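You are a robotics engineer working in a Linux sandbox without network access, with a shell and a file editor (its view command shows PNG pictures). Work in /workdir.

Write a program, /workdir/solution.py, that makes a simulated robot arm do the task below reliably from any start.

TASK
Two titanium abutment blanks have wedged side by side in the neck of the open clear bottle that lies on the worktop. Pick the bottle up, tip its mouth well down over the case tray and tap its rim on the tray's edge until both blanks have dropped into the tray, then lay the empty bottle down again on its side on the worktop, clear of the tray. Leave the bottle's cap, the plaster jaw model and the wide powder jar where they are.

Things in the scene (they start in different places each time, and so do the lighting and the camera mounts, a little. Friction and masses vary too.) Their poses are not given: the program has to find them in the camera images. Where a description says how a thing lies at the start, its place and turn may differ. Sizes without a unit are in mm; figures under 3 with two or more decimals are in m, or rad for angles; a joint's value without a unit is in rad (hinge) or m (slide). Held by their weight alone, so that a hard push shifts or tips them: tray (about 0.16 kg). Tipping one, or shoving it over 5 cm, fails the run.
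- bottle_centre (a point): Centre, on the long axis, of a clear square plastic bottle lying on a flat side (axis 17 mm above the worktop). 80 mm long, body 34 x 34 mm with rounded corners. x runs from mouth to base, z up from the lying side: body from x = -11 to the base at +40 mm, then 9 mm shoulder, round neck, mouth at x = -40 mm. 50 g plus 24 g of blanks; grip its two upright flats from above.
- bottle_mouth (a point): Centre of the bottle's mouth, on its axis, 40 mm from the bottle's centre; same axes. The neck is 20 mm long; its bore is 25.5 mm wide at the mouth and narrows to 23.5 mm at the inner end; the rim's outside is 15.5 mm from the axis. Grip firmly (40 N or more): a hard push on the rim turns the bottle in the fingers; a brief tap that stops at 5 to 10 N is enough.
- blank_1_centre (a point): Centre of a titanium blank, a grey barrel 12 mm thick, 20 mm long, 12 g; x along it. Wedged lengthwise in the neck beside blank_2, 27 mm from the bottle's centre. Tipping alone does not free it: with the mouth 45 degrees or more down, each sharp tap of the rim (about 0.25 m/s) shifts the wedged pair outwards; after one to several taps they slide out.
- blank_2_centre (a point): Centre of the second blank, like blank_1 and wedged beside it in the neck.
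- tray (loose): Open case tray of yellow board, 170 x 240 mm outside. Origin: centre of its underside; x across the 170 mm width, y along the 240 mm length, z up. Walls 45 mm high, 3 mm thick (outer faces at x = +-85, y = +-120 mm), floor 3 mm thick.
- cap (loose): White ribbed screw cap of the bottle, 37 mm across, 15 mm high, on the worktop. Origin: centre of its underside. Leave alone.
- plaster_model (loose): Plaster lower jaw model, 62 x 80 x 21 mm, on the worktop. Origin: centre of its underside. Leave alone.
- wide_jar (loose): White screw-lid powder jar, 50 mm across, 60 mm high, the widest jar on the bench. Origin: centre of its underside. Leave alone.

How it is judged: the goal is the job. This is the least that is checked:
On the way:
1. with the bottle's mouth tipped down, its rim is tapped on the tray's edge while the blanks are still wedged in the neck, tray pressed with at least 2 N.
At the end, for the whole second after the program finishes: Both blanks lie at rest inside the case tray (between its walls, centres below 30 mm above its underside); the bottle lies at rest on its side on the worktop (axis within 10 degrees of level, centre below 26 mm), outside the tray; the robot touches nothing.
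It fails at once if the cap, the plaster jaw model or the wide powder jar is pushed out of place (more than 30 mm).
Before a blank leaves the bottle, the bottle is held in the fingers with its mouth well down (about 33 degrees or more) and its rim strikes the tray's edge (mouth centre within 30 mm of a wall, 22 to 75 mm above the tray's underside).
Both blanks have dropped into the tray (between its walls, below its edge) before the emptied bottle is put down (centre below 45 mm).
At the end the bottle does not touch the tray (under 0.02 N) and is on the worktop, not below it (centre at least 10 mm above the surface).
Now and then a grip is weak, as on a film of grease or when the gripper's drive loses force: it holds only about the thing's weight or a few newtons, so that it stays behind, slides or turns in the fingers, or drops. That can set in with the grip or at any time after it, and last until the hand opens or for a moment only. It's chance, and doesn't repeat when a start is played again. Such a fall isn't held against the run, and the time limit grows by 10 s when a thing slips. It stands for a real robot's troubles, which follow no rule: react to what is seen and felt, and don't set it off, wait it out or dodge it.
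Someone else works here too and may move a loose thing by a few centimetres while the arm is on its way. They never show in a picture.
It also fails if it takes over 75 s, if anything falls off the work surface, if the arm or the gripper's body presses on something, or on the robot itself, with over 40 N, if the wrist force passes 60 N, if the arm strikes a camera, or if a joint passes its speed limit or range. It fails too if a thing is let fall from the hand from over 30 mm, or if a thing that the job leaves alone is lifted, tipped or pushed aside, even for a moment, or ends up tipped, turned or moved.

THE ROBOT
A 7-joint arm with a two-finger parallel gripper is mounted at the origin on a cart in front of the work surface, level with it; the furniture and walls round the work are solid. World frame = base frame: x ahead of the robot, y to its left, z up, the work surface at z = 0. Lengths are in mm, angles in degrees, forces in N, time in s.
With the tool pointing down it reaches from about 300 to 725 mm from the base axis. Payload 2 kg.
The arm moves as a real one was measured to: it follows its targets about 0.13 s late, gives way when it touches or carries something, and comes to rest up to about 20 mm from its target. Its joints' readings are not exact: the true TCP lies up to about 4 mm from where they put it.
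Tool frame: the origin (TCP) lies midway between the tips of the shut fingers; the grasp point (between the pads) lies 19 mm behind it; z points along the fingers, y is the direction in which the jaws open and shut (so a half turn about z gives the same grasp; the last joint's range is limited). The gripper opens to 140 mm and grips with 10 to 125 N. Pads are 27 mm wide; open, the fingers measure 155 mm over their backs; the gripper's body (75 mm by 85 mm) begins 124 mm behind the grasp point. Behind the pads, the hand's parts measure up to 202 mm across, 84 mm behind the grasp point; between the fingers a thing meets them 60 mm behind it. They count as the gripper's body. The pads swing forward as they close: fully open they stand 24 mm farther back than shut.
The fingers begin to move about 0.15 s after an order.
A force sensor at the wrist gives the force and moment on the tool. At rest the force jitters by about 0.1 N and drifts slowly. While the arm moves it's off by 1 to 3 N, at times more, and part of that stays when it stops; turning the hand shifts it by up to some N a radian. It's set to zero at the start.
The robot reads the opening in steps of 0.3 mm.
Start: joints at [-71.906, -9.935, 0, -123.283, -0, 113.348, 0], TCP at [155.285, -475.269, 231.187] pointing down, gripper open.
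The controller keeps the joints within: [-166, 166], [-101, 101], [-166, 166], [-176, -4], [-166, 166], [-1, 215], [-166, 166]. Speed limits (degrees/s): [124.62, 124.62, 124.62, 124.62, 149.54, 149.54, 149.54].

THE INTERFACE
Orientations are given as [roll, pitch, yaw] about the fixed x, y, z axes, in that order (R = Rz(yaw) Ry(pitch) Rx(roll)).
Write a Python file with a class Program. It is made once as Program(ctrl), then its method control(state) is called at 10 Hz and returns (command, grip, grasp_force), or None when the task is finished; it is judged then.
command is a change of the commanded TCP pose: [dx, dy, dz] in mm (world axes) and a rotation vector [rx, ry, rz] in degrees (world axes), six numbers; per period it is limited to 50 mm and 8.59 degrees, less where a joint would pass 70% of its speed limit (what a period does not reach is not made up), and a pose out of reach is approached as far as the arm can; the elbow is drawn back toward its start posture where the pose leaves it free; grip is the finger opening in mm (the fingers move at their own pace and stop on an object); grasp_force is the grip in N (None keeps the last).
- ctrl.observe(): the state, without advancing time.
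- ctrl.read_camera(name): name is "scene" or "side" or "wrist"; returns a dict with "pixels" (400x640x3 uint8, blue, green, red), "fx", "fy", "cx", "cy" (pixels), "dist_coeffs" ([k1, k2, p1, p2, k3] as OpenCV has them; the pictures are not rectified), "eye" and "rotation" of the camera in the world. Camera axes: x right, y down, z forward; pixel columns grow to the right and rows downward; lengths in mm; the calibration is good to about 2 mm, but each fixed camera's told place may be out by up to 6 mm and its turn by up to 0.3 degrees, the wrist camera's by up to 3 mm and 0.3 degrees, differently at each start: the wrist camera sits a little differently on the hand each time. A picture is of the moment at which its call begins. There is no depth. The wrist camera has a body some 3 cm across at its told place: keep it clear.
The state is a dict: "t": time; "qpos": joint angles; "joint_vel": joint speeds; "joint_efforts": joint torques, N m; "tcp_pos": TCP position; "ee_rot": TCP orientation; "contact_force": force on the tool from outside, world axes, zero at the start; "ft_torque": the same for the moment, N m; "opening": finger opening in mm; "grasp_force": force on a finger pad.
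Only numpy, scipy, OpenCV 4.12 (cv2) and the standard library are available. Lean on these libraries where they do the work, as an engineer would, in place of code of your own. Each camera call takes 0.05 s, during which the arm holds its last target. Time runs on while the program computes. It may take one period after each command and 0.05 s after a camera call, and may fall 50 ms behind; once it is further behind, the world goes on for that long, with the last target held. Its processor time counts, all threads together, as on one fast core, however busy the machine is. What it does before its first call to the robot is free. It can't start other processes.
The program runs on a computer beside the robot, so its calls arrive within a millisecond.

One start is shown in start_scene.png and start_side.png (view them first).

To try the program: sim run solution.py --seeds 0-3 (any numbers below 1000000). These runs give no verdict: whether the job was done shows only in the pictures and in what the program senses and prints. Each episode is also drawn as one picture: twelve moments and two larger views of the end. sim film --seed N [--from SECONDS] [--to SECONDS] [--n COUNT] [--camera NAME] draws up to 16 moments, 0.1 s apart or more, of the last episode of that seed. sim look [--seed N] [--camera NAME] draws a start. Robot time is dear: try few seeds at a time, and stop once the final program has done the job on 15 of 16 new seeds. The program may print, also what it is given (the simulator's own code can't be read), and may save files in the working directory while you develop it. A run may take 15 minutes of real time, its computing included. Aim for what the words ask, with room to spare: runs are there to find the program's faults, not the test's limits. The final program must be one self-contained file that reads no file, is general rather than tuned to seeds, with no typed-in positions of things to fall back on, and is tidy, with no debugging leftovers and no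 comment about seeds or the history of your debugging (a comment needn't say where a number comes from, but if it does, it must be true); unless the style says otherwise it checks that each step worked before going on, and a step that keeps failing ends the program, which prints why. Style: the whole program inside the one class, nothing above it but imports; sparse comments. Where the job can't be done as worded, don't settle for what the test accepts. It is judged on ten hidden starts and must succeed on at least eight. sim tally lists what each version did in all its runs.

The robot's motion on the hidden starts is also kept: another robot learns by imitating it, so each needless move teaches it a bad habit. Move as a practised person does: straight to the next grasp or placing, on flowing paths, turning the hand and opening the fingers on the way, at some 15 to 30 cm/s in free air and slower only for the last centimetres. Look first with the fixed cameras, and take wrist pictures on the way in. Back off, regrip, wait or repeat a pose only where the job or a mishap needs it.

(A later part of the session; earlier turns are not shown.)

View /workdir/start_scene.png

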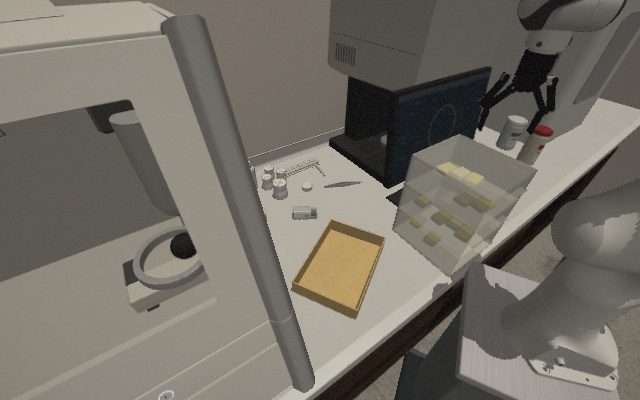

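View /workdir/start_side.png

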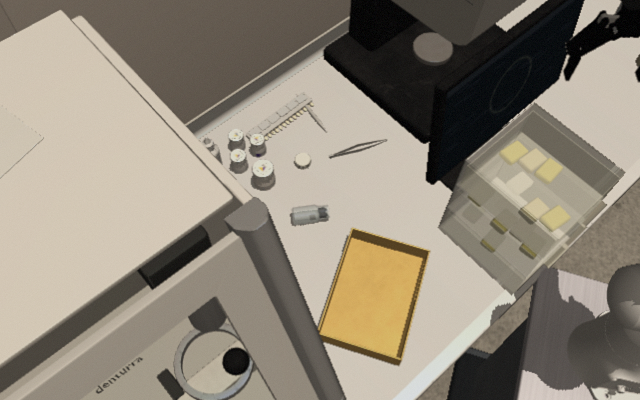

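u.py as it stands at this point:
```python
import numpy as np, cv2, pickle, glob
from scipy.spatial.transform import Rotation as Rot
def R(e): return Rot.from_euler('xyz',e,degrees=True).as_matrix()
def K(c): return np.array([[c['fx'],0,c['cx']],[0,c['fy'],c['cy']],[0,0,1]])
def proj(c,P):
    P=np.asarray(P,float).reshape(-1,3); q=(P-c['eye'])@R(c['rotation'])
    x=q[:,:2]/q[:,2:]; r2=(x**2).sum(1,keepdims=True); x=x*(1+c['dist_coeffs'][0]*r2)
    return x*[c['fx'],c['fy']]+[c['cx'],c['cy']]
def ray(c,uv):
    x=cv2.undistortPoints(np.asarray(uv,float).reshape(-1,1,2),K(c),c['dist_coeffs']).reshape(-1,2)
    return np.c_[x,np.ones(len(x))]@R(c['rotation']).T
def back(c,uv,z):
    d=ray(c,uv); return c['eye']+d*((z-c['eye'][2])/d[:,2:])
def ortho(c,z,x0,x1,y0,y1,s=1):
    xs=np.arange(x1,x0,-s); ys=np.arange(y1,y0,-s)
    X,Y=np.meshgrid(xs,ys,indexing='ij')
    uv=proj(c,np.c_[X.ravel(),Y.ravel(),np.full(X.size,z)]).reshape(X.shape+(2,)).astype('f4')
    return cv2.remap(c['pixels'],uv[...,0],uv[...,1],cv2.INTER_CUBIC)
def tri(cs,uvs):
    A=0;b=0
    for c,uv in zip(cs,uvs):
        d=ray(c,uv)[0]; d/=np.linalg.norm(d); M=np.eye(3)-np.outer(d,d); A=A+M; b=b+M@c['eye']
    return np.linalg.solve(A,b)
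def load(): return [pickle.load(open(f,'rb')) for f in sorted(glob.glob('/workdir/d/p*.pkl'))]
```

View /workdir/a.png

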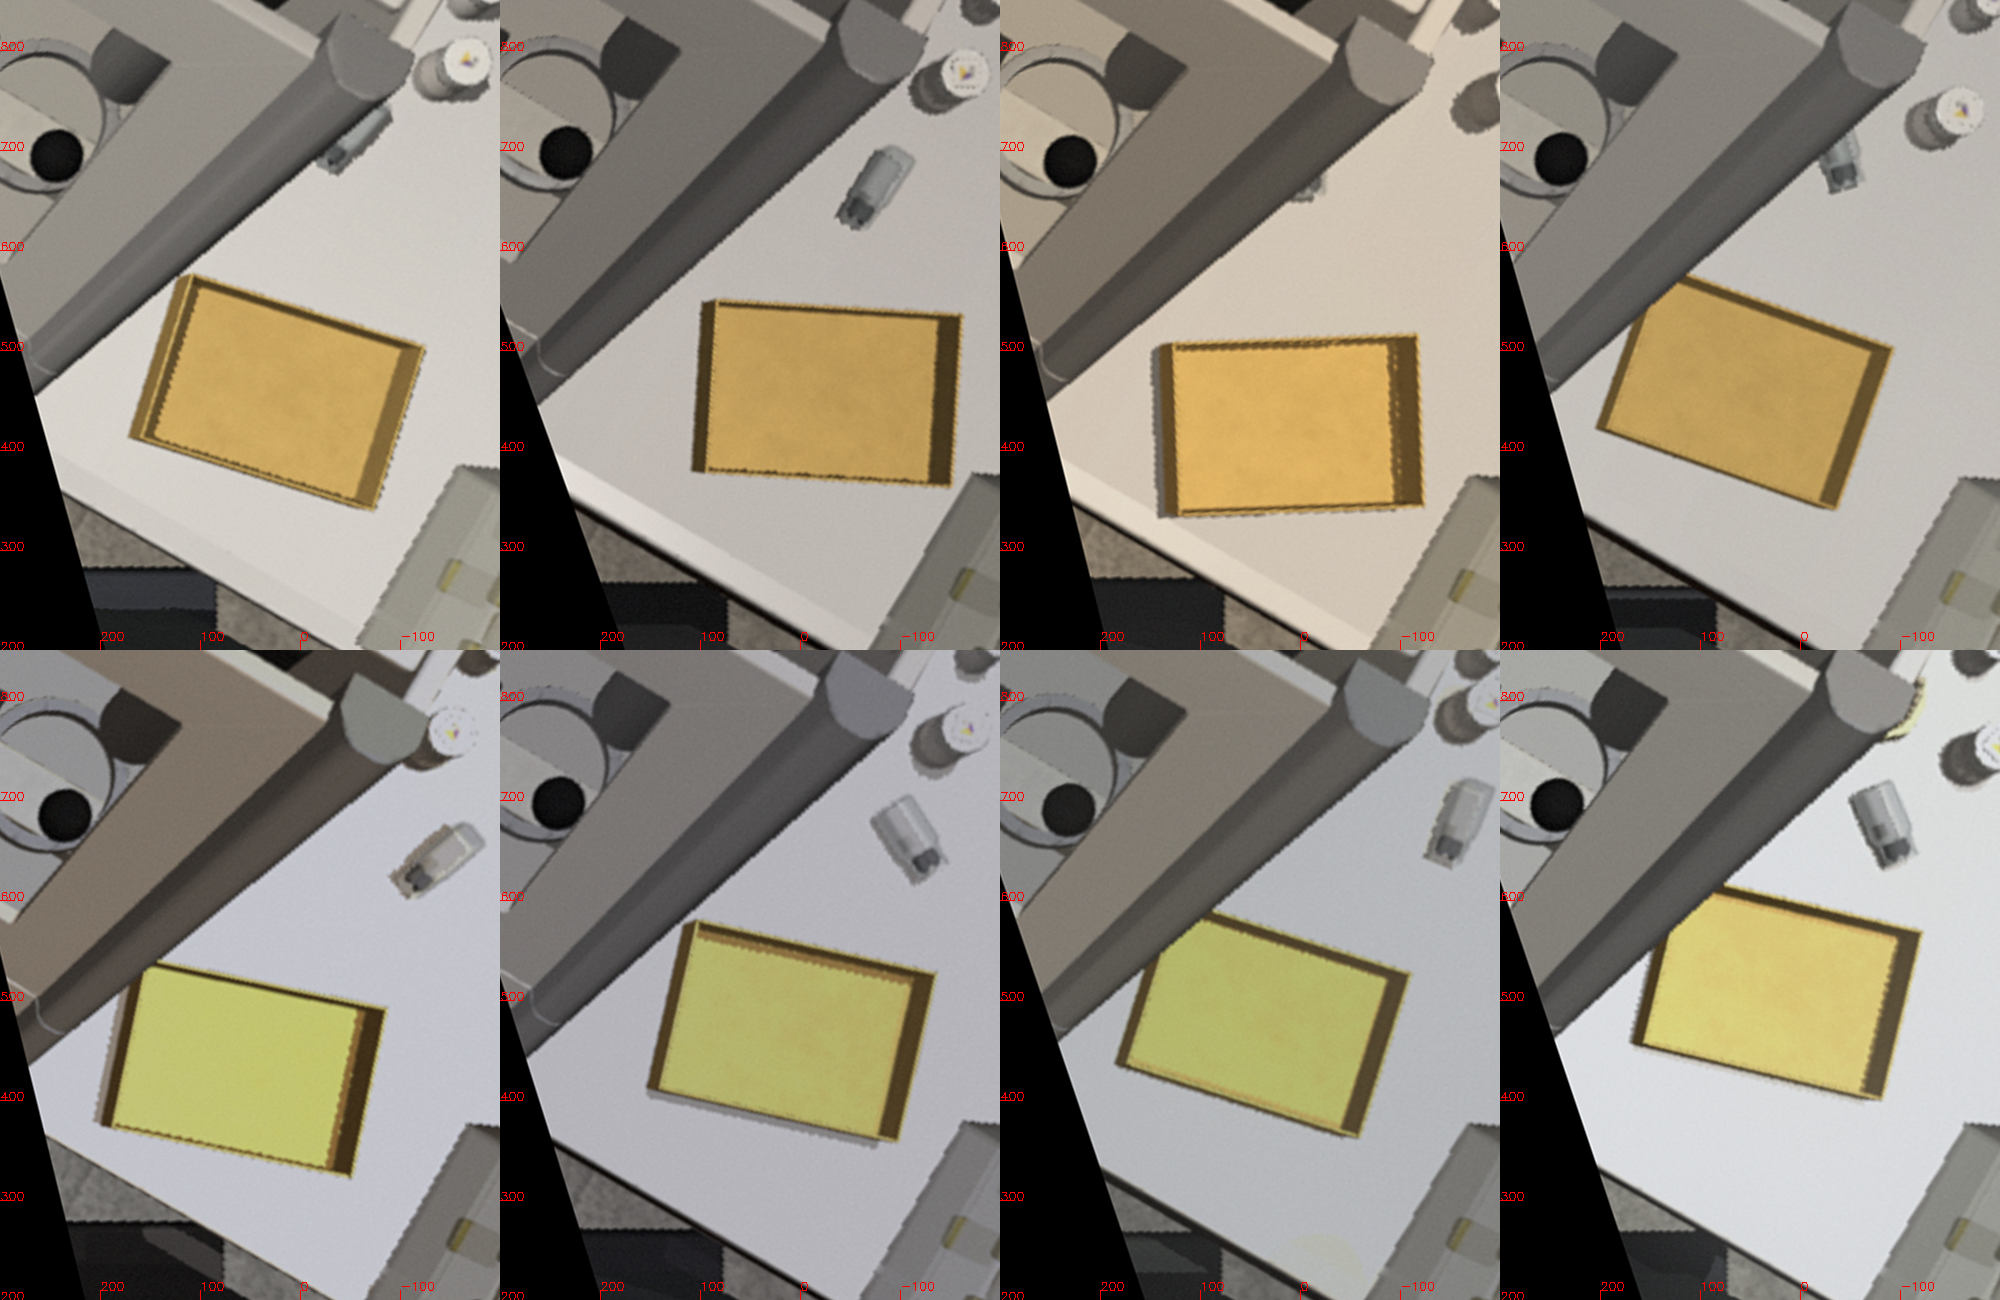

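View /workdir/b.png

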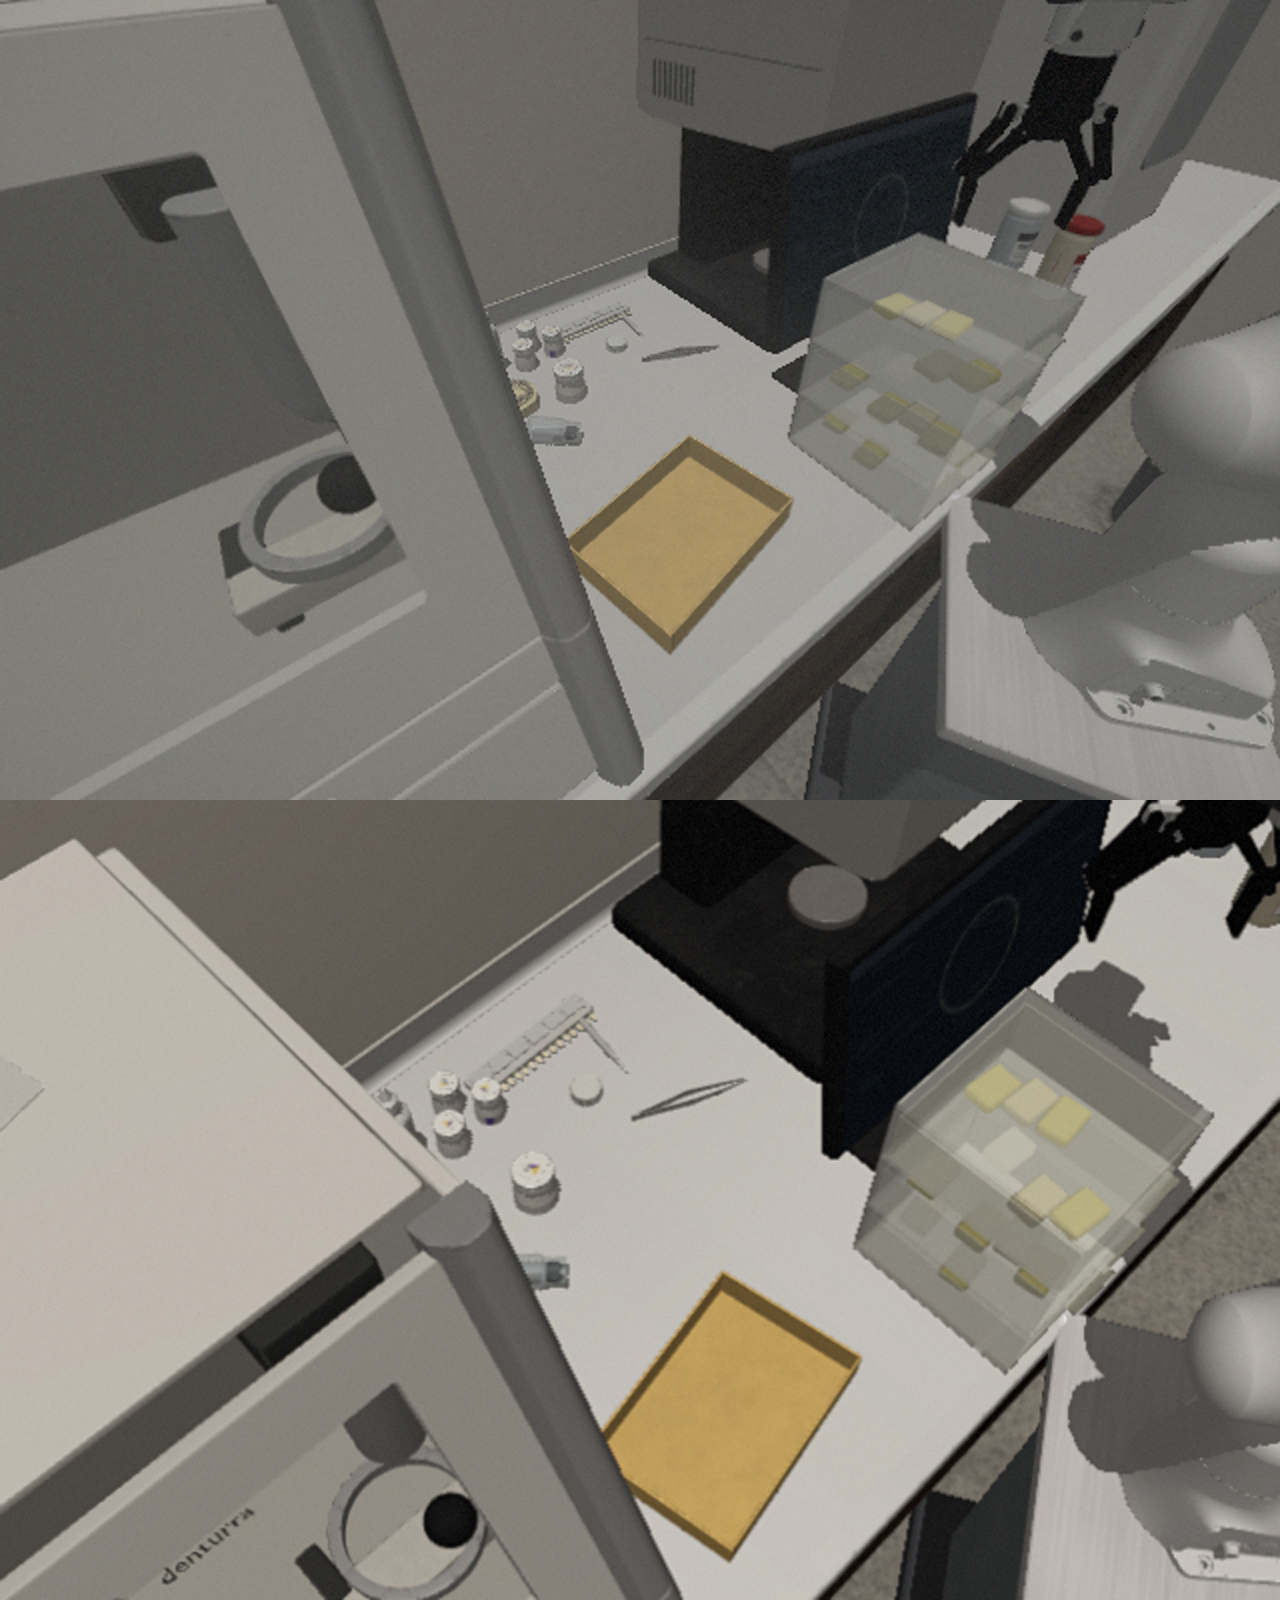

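```bash
cd /workdir; python3 -c "
from u import *
np.set_printoptions(precision=0,suppress=True)
d=load()[3]; a,b=d['scene'],d['side']
def t(n,p,q): 
    p=np.array(p)/2.; q=(np.array(q)-[0,800])/2.
    P=tri([a,b],[p,q]); print(n,P,proj(a,P)-p,proj(b,P)-q)
t('box top far-left',(825,277),(897,1105))
t('box top far-right',(920,233),(1028,988))
t('box top near-right',(1085,295),(1213,1113))
t('box bot',(790,437),(855,1247))
t('box bot2',(912,528),(1005,1370))
t('monitor top left',(785,152),(835,960))
t('monitor bot left',(778,352),(835,1157))
t('scanner base',(650,265),(615,912))
t('scanner head',(640,105),(720,790))
t('handle joint',(565,632),(660,1590))
print(back(a,np.array([[622,775]])/2,0),back(a,np.array([[622,775]])/2,20))
for z in (400,450,500,550,600): print(z,back(b,np.array([[455,415],[420,385],[75,40]])/2,z).ravel())
for z in (300,350,): print(z,back(a,np.array([[975,95]])/2,z))
for dd in load():
    c=dd['wrist'];s=dd['st'];T=R(s['ee_rot']); print(T.T@(c['eye']-s['tcp_pos']), np.round(T.T@R(c['rotation'])*1000).ravel())
"
```

```text
box top far-left [ 371. -158.  284.] [[-1. -0.]] [[1. 0.]]
box top far-right [ 274. -326.  282.] [[-1. -0.]] [[1. 0.]]
box top near-right [  99. -225.  284.] [[-0. -0.]] [[0. 0.]]
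box bot [ 368. -152.   26.] [[-1. -0.]] [[1. 0.]]
box bot2 [196. -53.  27.] [[-1. -0.]] [[1. 0.]]
monitor top left [ 449. -207.  400.] [[-2.  0.]] [[ 3. -0.]]
monitor bot left [ 411. -176.  152.] [[-1.  0.]] [[ 2. -0.]]
scanner base [ 746. -533.   39.] [[-1.  0.]] [[ 2. -0.]]
scanner head [ 624. -318.  424.] [[15. -6.]] [[-22.   9.]]
handle joint [469. 293. 211.] [[ 1. -1.]] [[-1.  1.]]
[[422. 319.   0.]] [[419. 323.  20.]]
400 [ 676.  112.  400.  711.   95.  400. 1143. -161.  400.]
450 [ 660.  137.  450.  692.  121.  450. 1097. -119.  450.]
500 [ 644.  162.  500.  674.  147.  500. 1052.  -77.  500.]
550 [ 628.  187.  550.  656.  173.  550. 1006.  -35.  550.]
600 [612. 211. 600. 637. 198. 600. 960.   7. 600.]
300 [[  186. -1064.   300.]]
350 [[ 212. -814.  350.]]
[ -79.   15. -223.] [   -1.   970.   241. -1000.    -1.    -0.     0.  -241.   970.]
[ -79.   15. -223.] [   -1.   970.   241. -1000.    -1.    -0.     0.  -241.   970.]
[ -79.   15. -223.] [   -1.   970.   241. -1000.    -1.    -0.     0.  -241.   970.]
[ -79.   15. -223.] [   -1.   970.   241. -1000.    -1.    -0.     0.  -241.   970.]
[ -79.   15. -223.] [   -1.   970.   241. -1000.    -1.    -0.     0.  -241.   970.]
[ -79.   15. -223.] [   -1.   970.   241. -1000.    -1.    -0.     0.  -241.   970.]
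[ -79.   15. -223.] [   -1.   970.   241. -1000.    -1.    -0.     0.  -241.   970.]
[ -79.   15. -223.] [   -1.   970.   241. -1000.    -1.    -0.     0.  -241.   970.]
```

```bash
cd /workdir; cat >> u.py <<'E'
def fk(q):
    q=np.radians(q); a=[0,0,0,82.5,-82.5,0,88]; d=[333,0,316,0,384,0,0]; al=np.radians([0,-90,90,90,-90,90,90]); T=np.eye(4); out=[]
    for i in range(7):
        ca,sa,c,s=np.cos(al[i]),np.sin(al[i]),np.cos(q[i]),np.sin(q[i])
        T=T@np.array([[c,-s,0,a[i]],[s*ca,c*ca,-sa,-sa*d[i]],[s*sa,c*sa,ca,ca*d[i]],[0,0,0,1]]); out.append(T)
    return out
E
python3 -c "
from u import *
np.set_printoptions(precision=3,suppress=True)
T=fk([-71.906, -9.935, 0, -123.283, -0, 113.348, 0])[-1]; print(T, np.linalg.inv(T)@[155.285, -475.269, 231.187,1])
"
cat > probe2.py <<'E'
import numpy as np, pickle, os
from scipy.spatial.transform import Rotation as Rot
from scipy.interpolate import CubicSpline
class Program:
    def __init__(s, ctrl):
        s.c=ctrl; s.g=None; s.log=[]; s.pics=[]
    def control(s, st):
        s.st=st
        if s.g is None: s.g=s.run()
        r=next(s.g,None)
        s.log.append((st,s.p.copy(),s.R.as_matrix()))
        if r is None: pickle.dump((s.log,s.pics),open('/workdir/d/q_%d.pkl'%os.getpid(),'wb'))
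        return r
    def pic(s,n):
        c=s.c.read_camera(n); c['name']=n; c['st']=s.c.observe(); s.pics.append(c)
    def to(s,p,R):
        d=np.r_[p-s.p,(R*s.R.inv()).as_rotvec(degrees=True)]; s.p=p; s.R=R
        return d,70,60
    def run(s):
        s.p=np.array([155.285, -475.269, 231.187]); s.R=Rot.from_euler('xyz',[180,0,-71.906],degrees=True)
        s.pic('scene'); s.pic('side')
        W=np.array([[155.285, -475.269, 231.187,-71.9],[190,-385,315,-60],[300,-180,340,-35],[400,-50,320,-15],[540,-40,230,-7],[650,-70,120,-5]])
        L=np.r_[0,np.cumsum(np.linalg.norm(np.diff(W[:,:3],axis=0),axis=1))]
        sp=CubicSpline(L,W,bc_type='natural')
        u=0;v=0;k=0
        while u<L[-1]-.01:
            v=min(v+60,280,np.sqrt(2*400*(L[-1]-u))); u=min(L[-1],u+v*.1); w=sp(u)
            yield s.to(w[:3],Rot.from_euler('xyz',[180,0,w[3]],degrees=True))
            k+=1
            if u>L[3]-60 and k%3==0: s.pic('wrist')
        for i in range(8): yield s.to(s.p,s.R)
        s.pic('wrist'); s.pic('side')
E
sim run probe2.py --seeds 0-5; ls d
```

```text
[[   0.311   -0.951   -0.     155.287]
 [  -0.951   -0.311   -0.    -475.269]
 [   0.       0.      -1.     582.055]
 [   0.       0.       0.       1.   ]] [ -0.001   0.002 350.868   1.   ]
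seed 0: ran (6.05 s)
  peaks (forces smoothed over 0.04 s; joint_speed as a share of its limit): {'wrist_N': 1.78, 'joint_speed': 0.39}
seed 1: ran (6.05 s)
  peaks (forces smoothed over 0.04 s; joint_speed as a share of its limit): {'wrist_N': 1.78, 'joint_speed': 0.39}
seed 2: ran (6.05 s)
  peaks (forces smoothed over 0.04 s; joint_speed as a share of its limit): {'wrist_N': 1.78, 'joint_speed': 0.39}
seed 3: ran (6.05 s)
  peaks (forces smoothed over 0.04 s; joint_speed as a share of its limit): {'wrist_N': 1.78, 'joint_speed': 0.39}; upsets: ['tray was moved 25 mm at 2.6 s']
seed 4: ran (6.05 s)
  peaks (forces smoothed over 0.04 s; joint_speed as a share of its limit): {'wrist_N': 1.78, 'joint_speed': 0.39}
seed 5: ran (6.05 s)
  peaks (forces smoothed over 0.04 s; joint_speed as a share of its limit): {'wrist_N': 1.78, 'joint_speed': 0.39}
seed 0 drawn, picture: /workdir/pics/film_14_0.png
seed 1 drawn, picture: /workdir/pics/film_14_1.png
seed 2 drawn, picture: /workdir/pics/film_14_2.png
seed 3 drawn, picture: /workdir/pics/film_14_3.png
seed 4 drawn, picture: /workdir/pics/film_14_4.png
seed 5 drawn, picture: /workdir/pics/film_14_5.png
6 run
p0_949.pkl
p1_950.pkl
p2_952.pkl
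p3_948.pkl
p4_983.pkl
p5_986.pkl
p6_980.pkl
p7_989.pkl
q_1096.pkl
q_1097.pkl
q_1100.pkl
q_1101.pkl
q_1128.pkl
q_1131.pkl
```

```bash
cd /workdir; python3 -c "
from u import *
np.set_printoptions(precision=1,suppress=True,linewidth=200)
Q=[pickle.load(open(f,'rb')) for f in sorted(glob.glob('d/q_*'))]
for st,p,Rm in Q[0][0]: print(round(st['t'],2),p,st['tcp_pos']-p,Rot.from_matrix(R(st['ee_rot'])@Rm.T).as_rotvec(degrees=True),st['contact_force'],round(st['opening']),st['qpos'])
for q in Q: print(q[0][-1][0]['tcp_pos'])
rows=[]
for log,pics in Q:
    w=[c for c in pics if c['name']=='wrist']
    rows.append(np.hstack([w[i]['pixels'] for i in (0,3,-1)]))
print([(c['st']['t'],c['eye']) for c in w])
cv2.imwrite('a.png',np.vstack(rows[:3]));cv2.imwrite('b.png',np.vstack(rows[3:]))
"
```

View /workdir/a.png

View /workdir/b.png

View /workdir/pics/film_14_0.png

```text
0.0 [ 156.7 -471.2  235.7] [-1.4 -3.9 -5. ] [ 0.1  0.  -0.6] [0. 0. 0.] 140 [ -71.9   -9.9    0.  -123.3    0.   113.3   -0. ]
0.2 [ 159.5 -463.1  244.7] [ -4.3 -12.1 -14. ] [ 0.1  0.  -1.7] [-0.2 -0.1 -0. ] 140 [ -71.9   -9.9    0.  -123.3   -0.   113.3    0. ]
0.3 [ 163.9 -450.8  258.1] [ -7.6 -23.9 -27.3] [ 0.1  0.  -3.2] [-0.3 -0.3 -0.4] 130 [ -71.9   -9.9    0.1 -123.3    0.   113.3   -0. ]
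0.4 [ 169.9 -434.3  275.2] [-11.3 -36.5 -42.5] [ 0.3  0.2 -4.7] [-0.1 -1.  -0.4] 105 [ -71.7  -10.2    0.4 -123.3    0.   112.8   -0.3]
0.5 [ 177.5 -414.5  293.5] [-14.8 -47.3 -53.3] [ 0.6  0.4 -6. ] [-0.5  0.5 -0.7] 80 [ -71.3  -11.3    0.8 -123.3    0.   111.3   -0.8]
0.6 [ 186.  -394.   309.2] [-17.6 -54.3 -54.6] [ 0.7  0.6 -6.6] [-0.  -0.1 -1.1] 70 [ -70.6  -13.3    1.3 -123.2    0.   108.9   -1.6]
0.7 [ 195.7 -372.6  321.7] [-20.1 -58.4 -47.6] [ 0.6  0.9 -6.9] [ 0.8 -0.7 -2. ] 70 [ -69.6  -16.1    1.9 -123.    -0.   106.    -2.4]
0.8 [ 206.5 -350.2  330.8] [-23.  -60.8 -36.1] [ 0.3  1.1 -7. ] [-0.3 -0.9  0.5] 70 [ -68.4  -19.2    2.7 -123.     0.   103.1   -3.1]
0.9 [ 218.5 -327.   337. ] [-25.1 -62.6 -23.6] [-0.   1.1 -7.2] [0.1 0.9 0.6] 70 [ -67.1  -22.2    3.6 -123.     0.4  100.4   -3.7]
1.0 [ 231.3 -302.9  340.7] [-26.4 -64.6 -13. ] [-0.2  1.  -7.3] [ 0.3 -0.2  2.4] 70 [ -65.7  -24.8    4.5 -123.2    0.9   98.2   -4.2]
1.1 [ 244.8 -278.2  342.5] [-27.4 -66.5  -6. ] [-0.3  1.  -7.5] [-1.4  0.6  0.5] 70 [ -64.   -27.1    5.5 -123.8    1.6   96.5   -4.5]
1.2 [ 258.9 -252.8  342.8] [-28.1 -68.1  -1.9] [-0.2  1.  -7.7] [ 0.5  0.5 -0.4] 70 [ -62.2  -29.1    6.7 -124.7    2.4   95.4   -4.7]
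1.3 [ 273.5 -227.   342.2] [-28.4 -69.2   0.4] [-0.2  1.  -7.9] [-0.1  0.7  2.4] 70 [ -60.2  -31.     7.9 -125.8    3.2   94.5   -4.7]
1.4 [ 288.3 -200.8  341. ] [-28.6 -69.9   1.6] [-0.1  1.  -8.1] [ 1.9  1.5 -0.6] 70 [ -58.   -32.7    9.3 -126.9    4.2   94.    -4.7]
1.5 [ 303.2 -174.3  339.8] [-28.6 -70.3   2.1] [-0.2  1.  -8.2] [ 0.7  0.9 -0.3] 70 [ -55.5  -34.2   10.6 -128.     5.2   93.6   -4.7]
1.6 [ 318.3 -147.8  338.7] [-28.7 -70.3   1.9] [-0.2  0.9 -8.3] [-0.3  3.7 -1.8] 70 [ -52.9  -35.4   12.1 -128.8    6.2   93.4   -4.7]
1.7 [ 333.7 -122.2  337.3] [-29.4 -69.1   1.8] [-0.3  0.9 -8.2] [-0.5  0.3 -0.8] 70 [ -50.2  -36.4   13.5 -129.5    7.2   93.3   -4.7]
1.8 [349.9 -98.3 335. ] [-31.4 -65.8   2.6] [-0.4  0.8 -7.9] [-0.3  3.   1.8] 70 [ -47.3  -36.9   14.9 -129.8    8.1   93.3   -4.6]
1.9 [367.3 -77.2 331.2] [-35.6 -59.9   4.6] [-0.4  1.  -7.6] [1.9 2.4 1.3] 70 [ -44.3  -37.    16.3 -129.9    8.9   93.3   -4.4]
2.0 [386.1 -59.5 325.4] [-42.9 -51.7   8.6] [-0.6  1.  -7.1] [ 1.   2.6 -0.9] 70 [ -41.5  -37.    17.6 -129.9    9.5   93.5   -4. ]
2.1 [406.7 -46.4 317.1] [-50.6 -42.7  14.6] [-1.1  0.6 -6.3] [0.7 3.  0.1] 70 [ -38.8  -36.7   18.9 -129.9    9.9   94.5   -3.7]
2.2 [429.1 -38.  305.9] [-58.4 -32.9  20.7] [-1.7  0.1 -5.3] [ 1.7  4.4 -1.3] 70 [ -36.4  -35.6   20.1 -129.8   10.    96.2   -3.4]
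2.35 [452.8 -33.6 292.4] [-59.3 -17.1  23.3] [-1.6 -0.2 -3.6] [0.5 3.7 0.8] 70 [ -33.7  -32.6   21.4 -129.2   10.    98.9   -2.8]
2.45 [477.2 -32.6 277. ] [-65.7  -9.9  30.5] [-1.  -0.6 -3.1] [0.  1.3 1. ] 70 [ -32.6  -29.7   22.  -128.3   10.   101.    -2.8]
2.55 [501.6 -34.1 260. ] [-68.5  -2.4  37. ] [-0.5 -0.9 -2.6] [ 0.3  3.5 -0.4] 70 [ -31.7  -26.1   22.6 -127.     9.7  103.5   -2.6]
2.7 [525.4 -37.3 241.9] [-62.2   4.2  35.1] [ 0.1 -0.6 -1.6] [0.9 1.6 1.1] 70 [ -30.6  -19.7   23.2 -124.6    8.1  106.9   -1.9]
2.8 [548.  -41.6 223.2] [-64.9   6.6  40.1] [ 0.1 -0.5 -1.3] [0.3 2.2 2.1] 70 [ -30.   -15.4   23.3 -122.8    6.6  109.    -1.4]
2.9 [569.1 -46.4 204.2] [-64.5   8.   43.9] [-0.  -0.5 -1. ] [0.  3.2 0.6] 70 [ -29.3  -10.8   23.3 -120.8    4.6  111.3   -0.7]
3.05 [589.1 -51.5 184.9] [-55.4  10.1  38.1] [ 0.3 -0.1 -0.5] [ 0.7  1.  -1.3] 70 [ -28.5   -4.    23.3 -117.6    2.1  114.     0.3]
3.15 [607.6 -56.7 165.9] [-56.2  12.2  41.5] [ 0.4 -0.  -0.3] [1.2 2.9 1. ] 70 [ -28.     0.1   23.2 -115.4    0.4  115.5    0.9]
3.25 [622.7 -61.3 149.9] [-53.1  12.5  41.4] [ 0.4 -0.1 -0.1] [ 1.5  4.1 -1. ] 70 [ -27.2    4.2   22.6 -113.1   -1.4  117.     1.4]
3.4 [634.6 -65.1 136.9] [-41.4  10.9  29.3] [0.8 0.2 0.2] [ 1.7  1.8 -0.3] 70 [ -25.8   10.1   21.3 -109.5   -3.3  118.7    1.9]
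3.5 [643.5 -67.9 127.1] [-37.3  10.2  24.6] [0.9 0.3 0.3] [ 0.3  2.8 -0.7] 70 [ -24.9   13.4   20.4 -107.3   -4.3  119.5    2. ]
3.6 [649.3 -69.8 120.8] [-31.1   8.7  18.1] [1.1 0.3 0.4] [ 1.1  2.2 -1.8] 70 [ -23.9   16.3   19.4 -105.2   -5.   120.1    2. ]
3.75 [650. -70. 120.] [-18.4   5.9   3.6] [1.3 0.5 0.4] [ 2.8  2.8 -0.7] 70 [ -22.6   19.7   18.1 -102.5   -5.6  120.6    2. ]
3.85 [650. -70. 120.] [-12.6   5.   -2.4] [1.4 0.6 0.4] [ 1.8  2.9 -1.2] 70 [ -21.9   21.2   17.4 -101.3   -5.7  120.7    2. ]
3.95 [650. -70. 120.] [-9.   4.2 -5.1] [1.4 0.6 0.3] [ 0.6  2.4 -1.5] 70 [ -21.3   21.9   16.7 -100.5   -5.7  120.7    2. ]
4.05 [650. -70. 120.] [-7.1  3.4 -5.2] [1.2 0.5 0.3] [ 1.1  3.1 -0.3] 70 [ -20.6   22.1   16.1 -100.1   -5.7  120.7    2. ]
4.15 [650. -70. 120.] [-5.9  2.8 -4.5] [0.9 0.4 0.3] [1.2 2.6 0.1] 70 [-20.1  22.1  15.5 -99.9  -5.7 120.7   2. ]
4.25 [650. -70. 120.] [-5.2  2.2 -4.2] [0.7 0.4 0.4] [ 0.9  2.4 -0.2] 70 [-19.5  22.1  14.9 -99.8  -5.7 120.7   2. ]
4.35 [650. -70. 120.] [-5.   1.4 -4.3] [0.5 0.4 0.4] [0.8 2.8 0.2] 70 [-19.   22.1  14.4 -99.8  -5.7 120.7   2. ]
4.45 [650. -70. 120.] [-4.9  0.5 -4.5] [0.3 0.4 0.3] [0.7 2.6 0. ] 70 [-18.5  22.1  13.8 -99.7  -5.7 120.7   2. ]
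4.55 [650. -70. 120.] [-5.  -0.4 -4.7] [0.1 0.5 0.3] [1.4 2.8 0.1] 70 [-18.   22.1  13.3 -99.7  -5.7 120.7   2. ]
4.65 [650. -70. 120.] [-5.  -1.2 -5. ] [-0.   0.5  0.3] [1.2 2.3 0.1] 70 [-17.6  22.1  12.8 -99.7  -5.7 120.7   2. ]
[645.  -71.2 115. ]
[645.  -71.2 115. ]
[645.  -71.2 115. ]
[645.  -71.2 115. ]
[645.  -71.2 115.1]
[645.  -71.2 115. ]
[(2.25, array([291.3, -54.7, 549.4])), (2.6, array([348.8, -34.2, 518.4])), (2.95, array([422.1, -42.9, 470.2])), (3.3, array([488.9, -57.4, 413.9])), (3.65, array([539.3, -73.4, 362. ])), (4.7, array([566.8, -79.2, 338.6]))]
```

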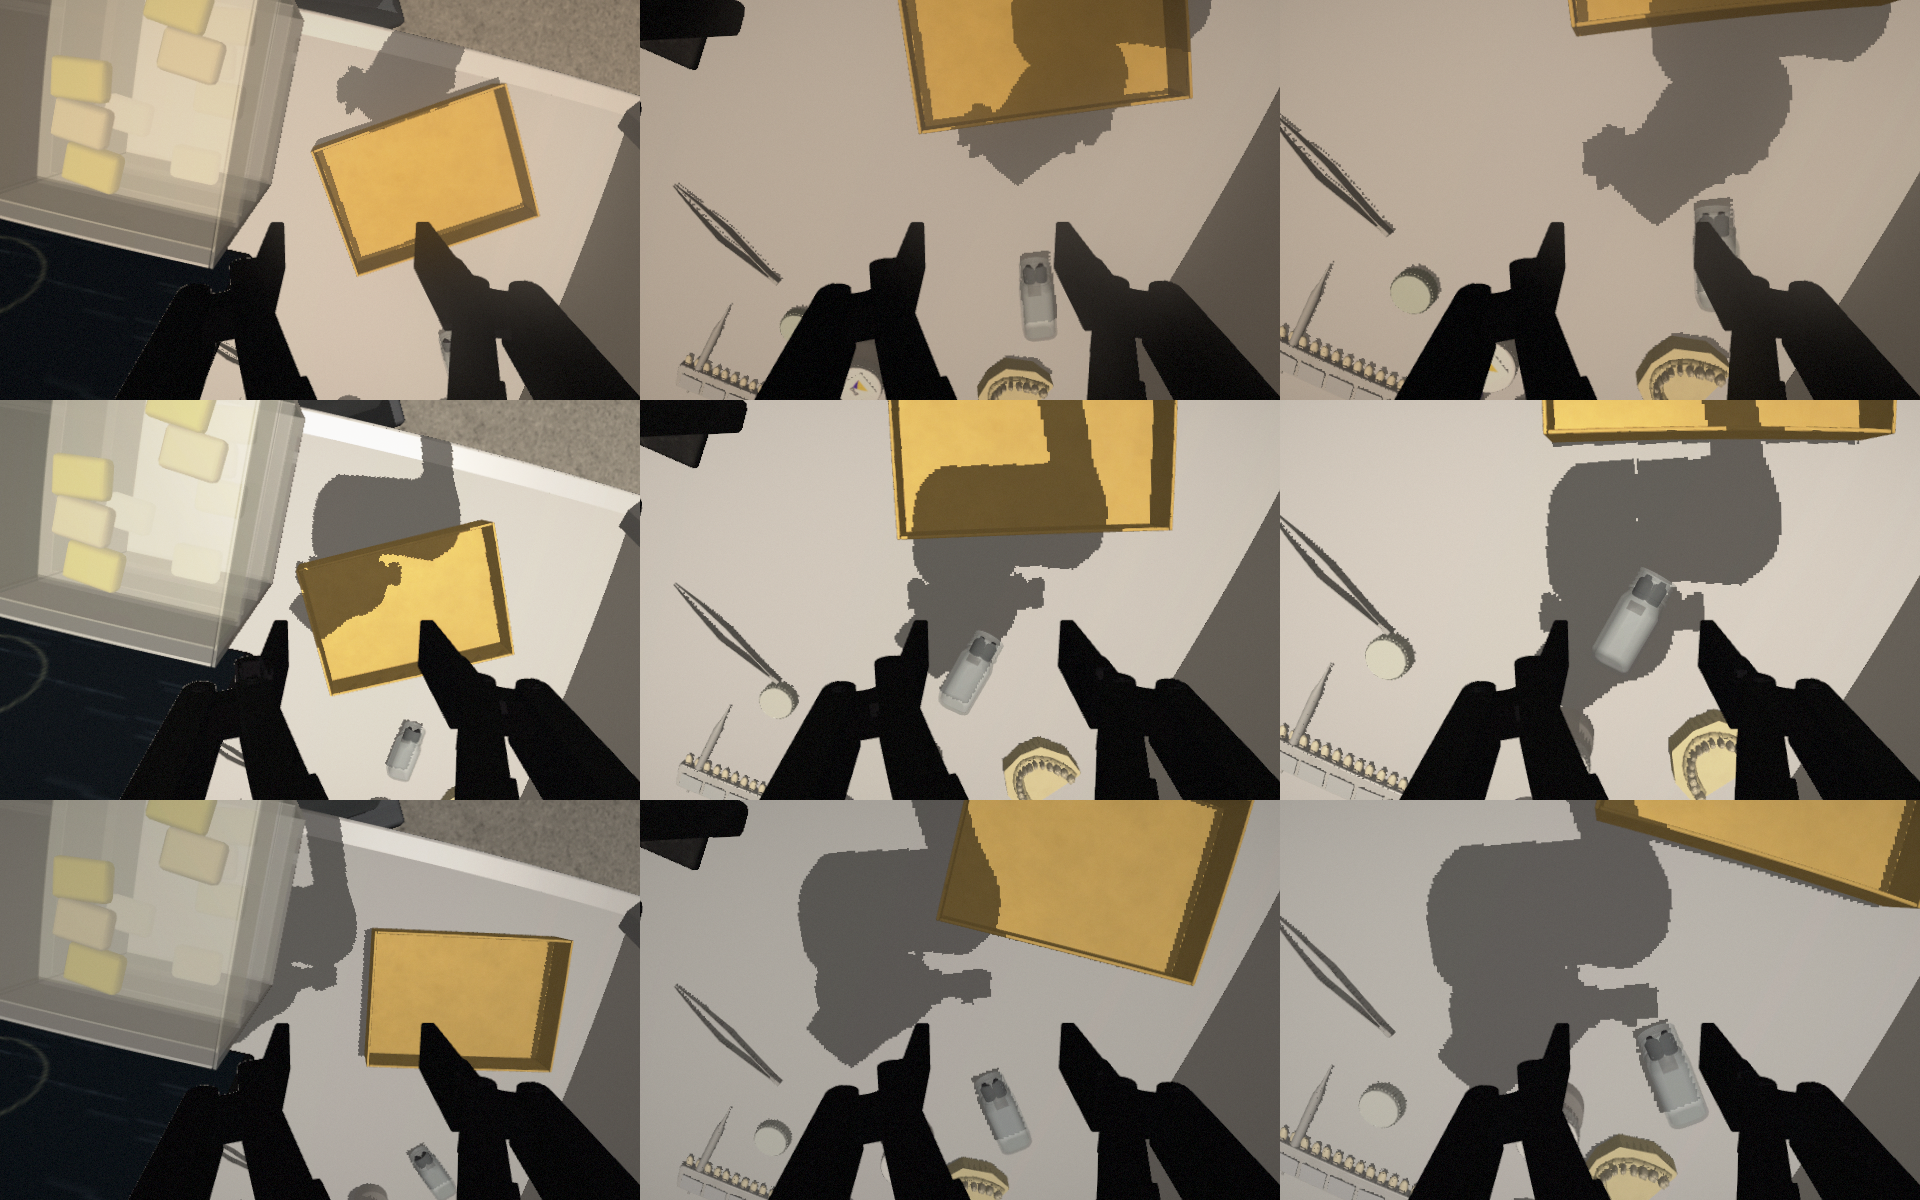

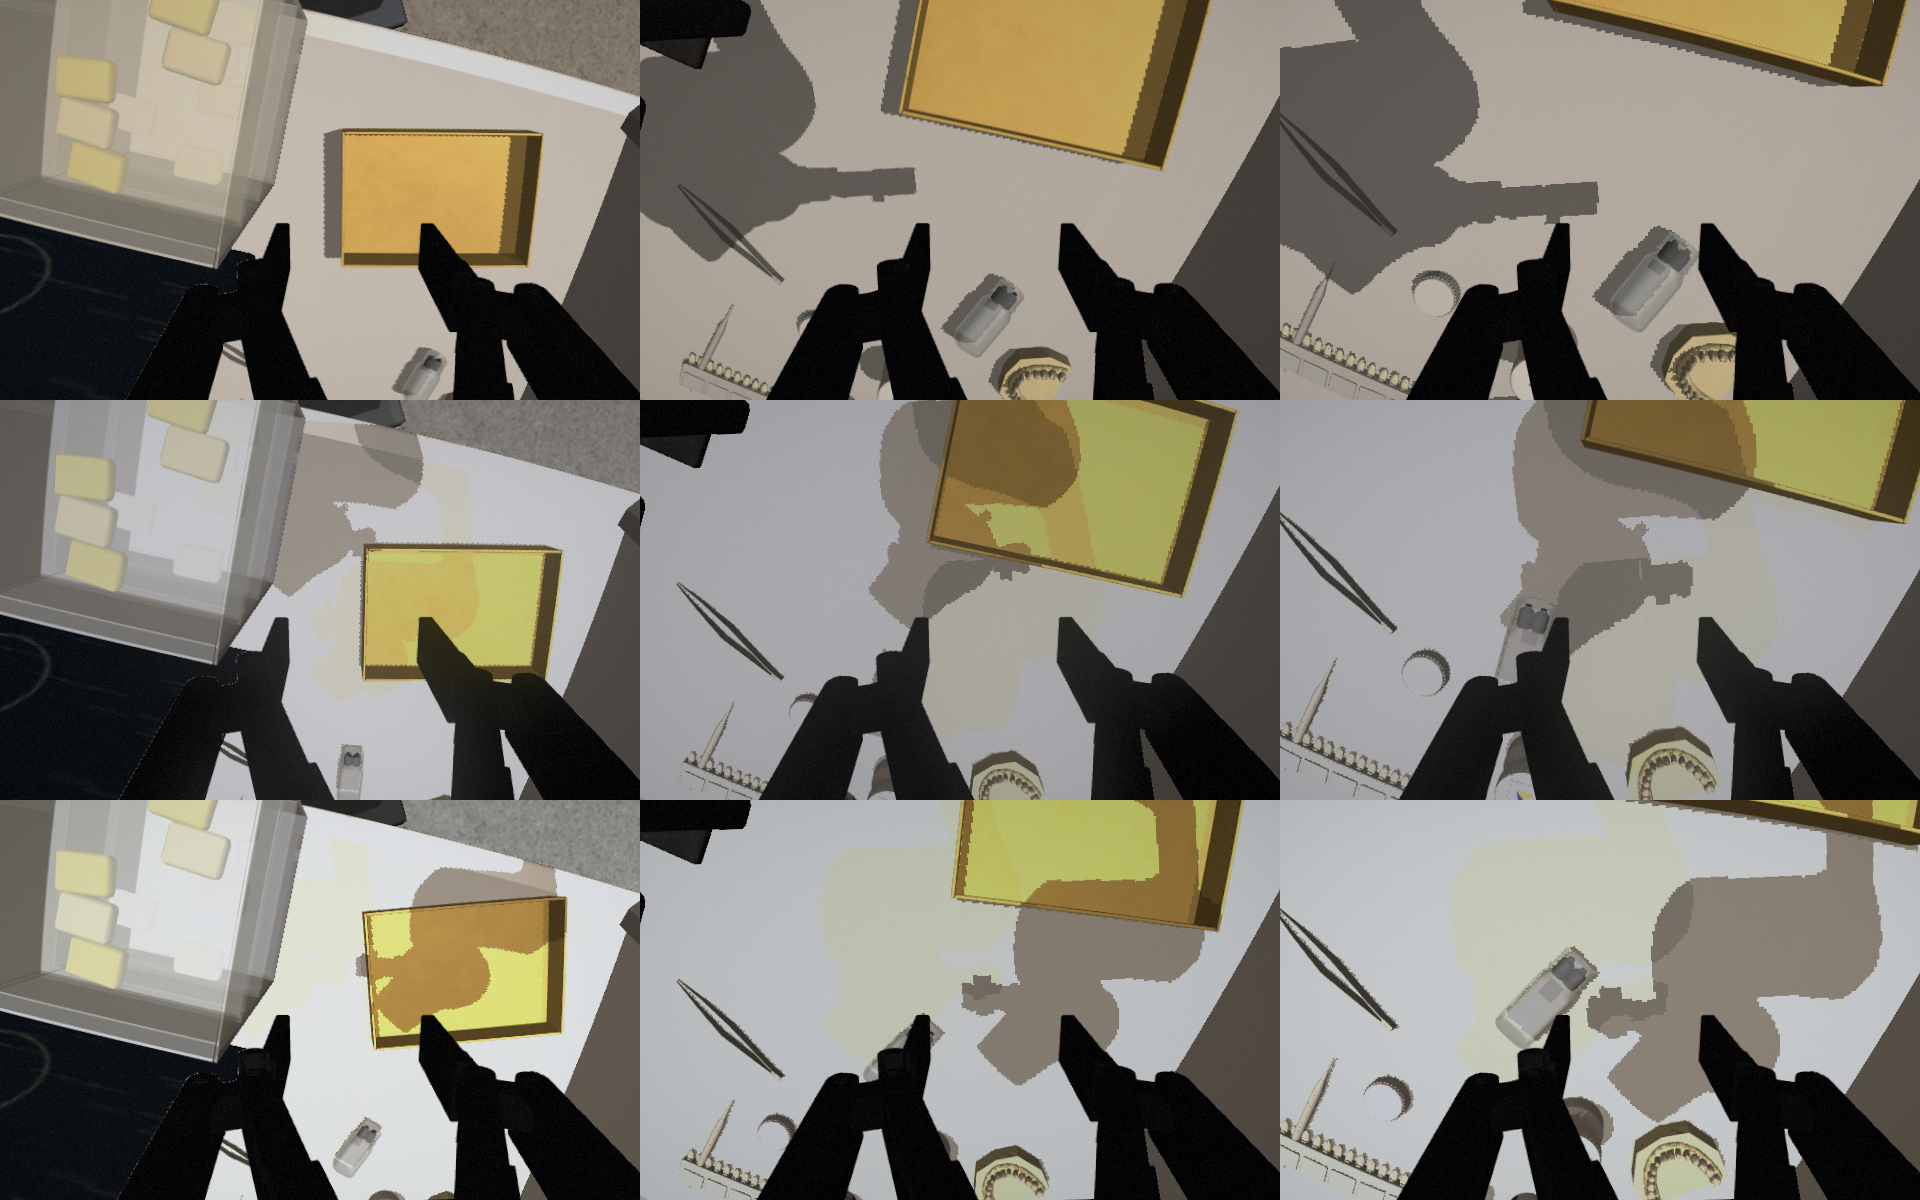

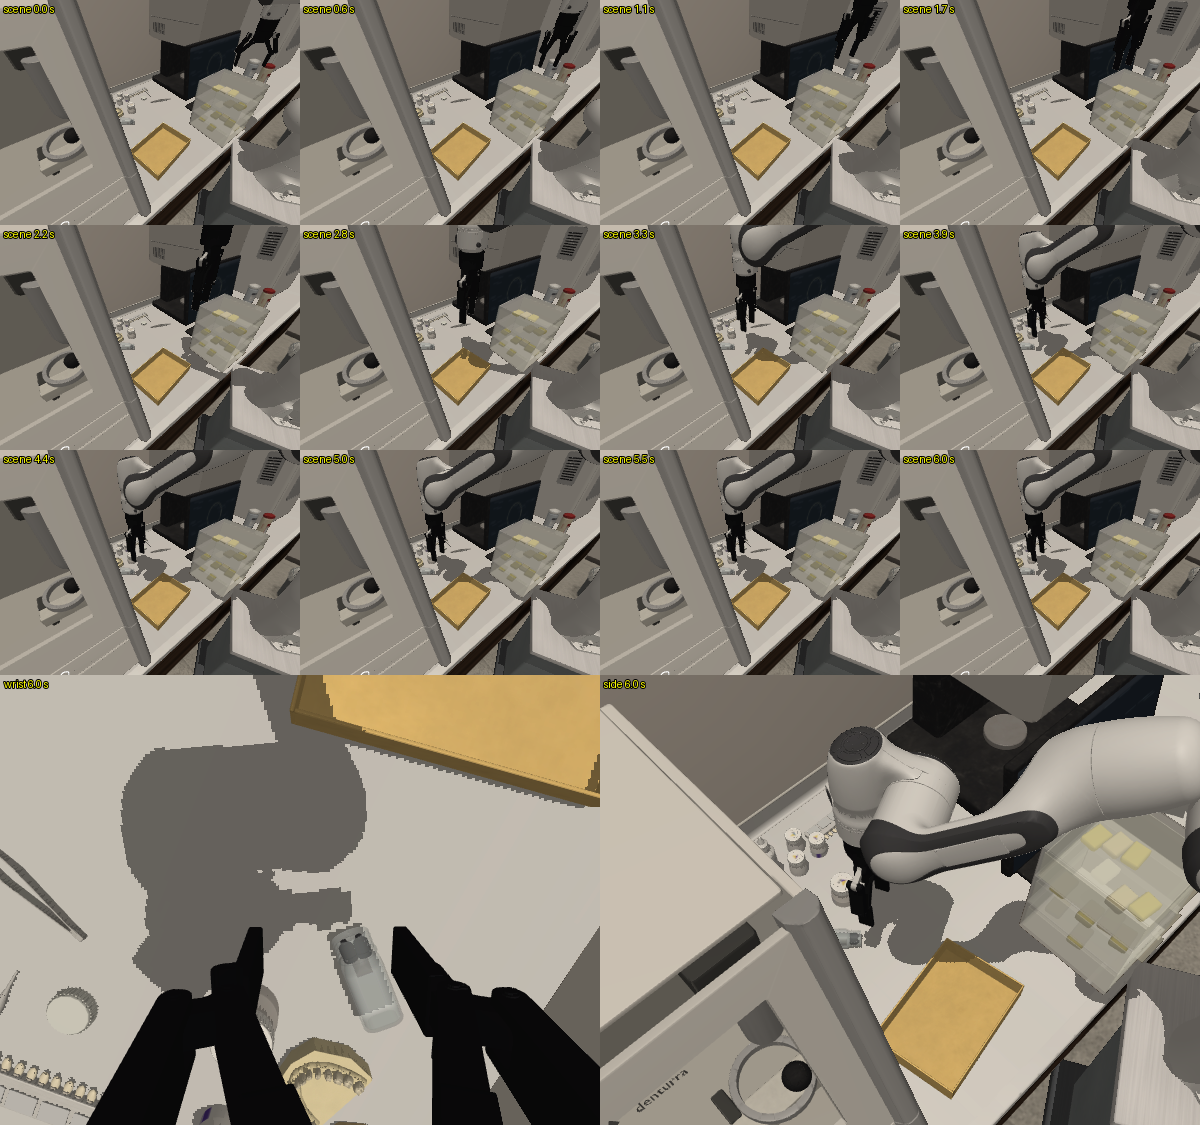

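```bash
cd /workdir; python3 -c "
from u import *
Q=[pickle.load(open(f,'rb')) for f in sorted(glob.glob('d/q_*'))]
C=[(1715,255),(1632,220),(1670,272),(1650,280),(1525,240),(1548,198)]
im=[]
for (log,pics),(u,v) in zip(Q,C):
    w=[c for c in pics if c['name']=='wrist'][-1]
    u-=1280
    im.append(cv2.resize(w['pixels'][v-70:v+70,u-70:u+70],None,fx=4.5,fy=4.5,interpolation=cv2.INTER_CUBIC)); print(back(w,[u,v],17))
cv2.imwrite('a.png',np.vstack([np.hstack(im[:3]),np.hstack(im[3:])]))
"
```

View /workdir/a.png

```text
[[699.13958894  -3.53030983  17.        ]]
[[664.56783696 -67.81253496  17.        ]]
[[710.63686336 -40.17491624  17.        ]]
[[716.25491978 -56.62474057  17.        ]]
[[ 674.30880341 -153.05767668   17.        ]]
[[ 641.82327849 -130.98381884   17.        ]]
```

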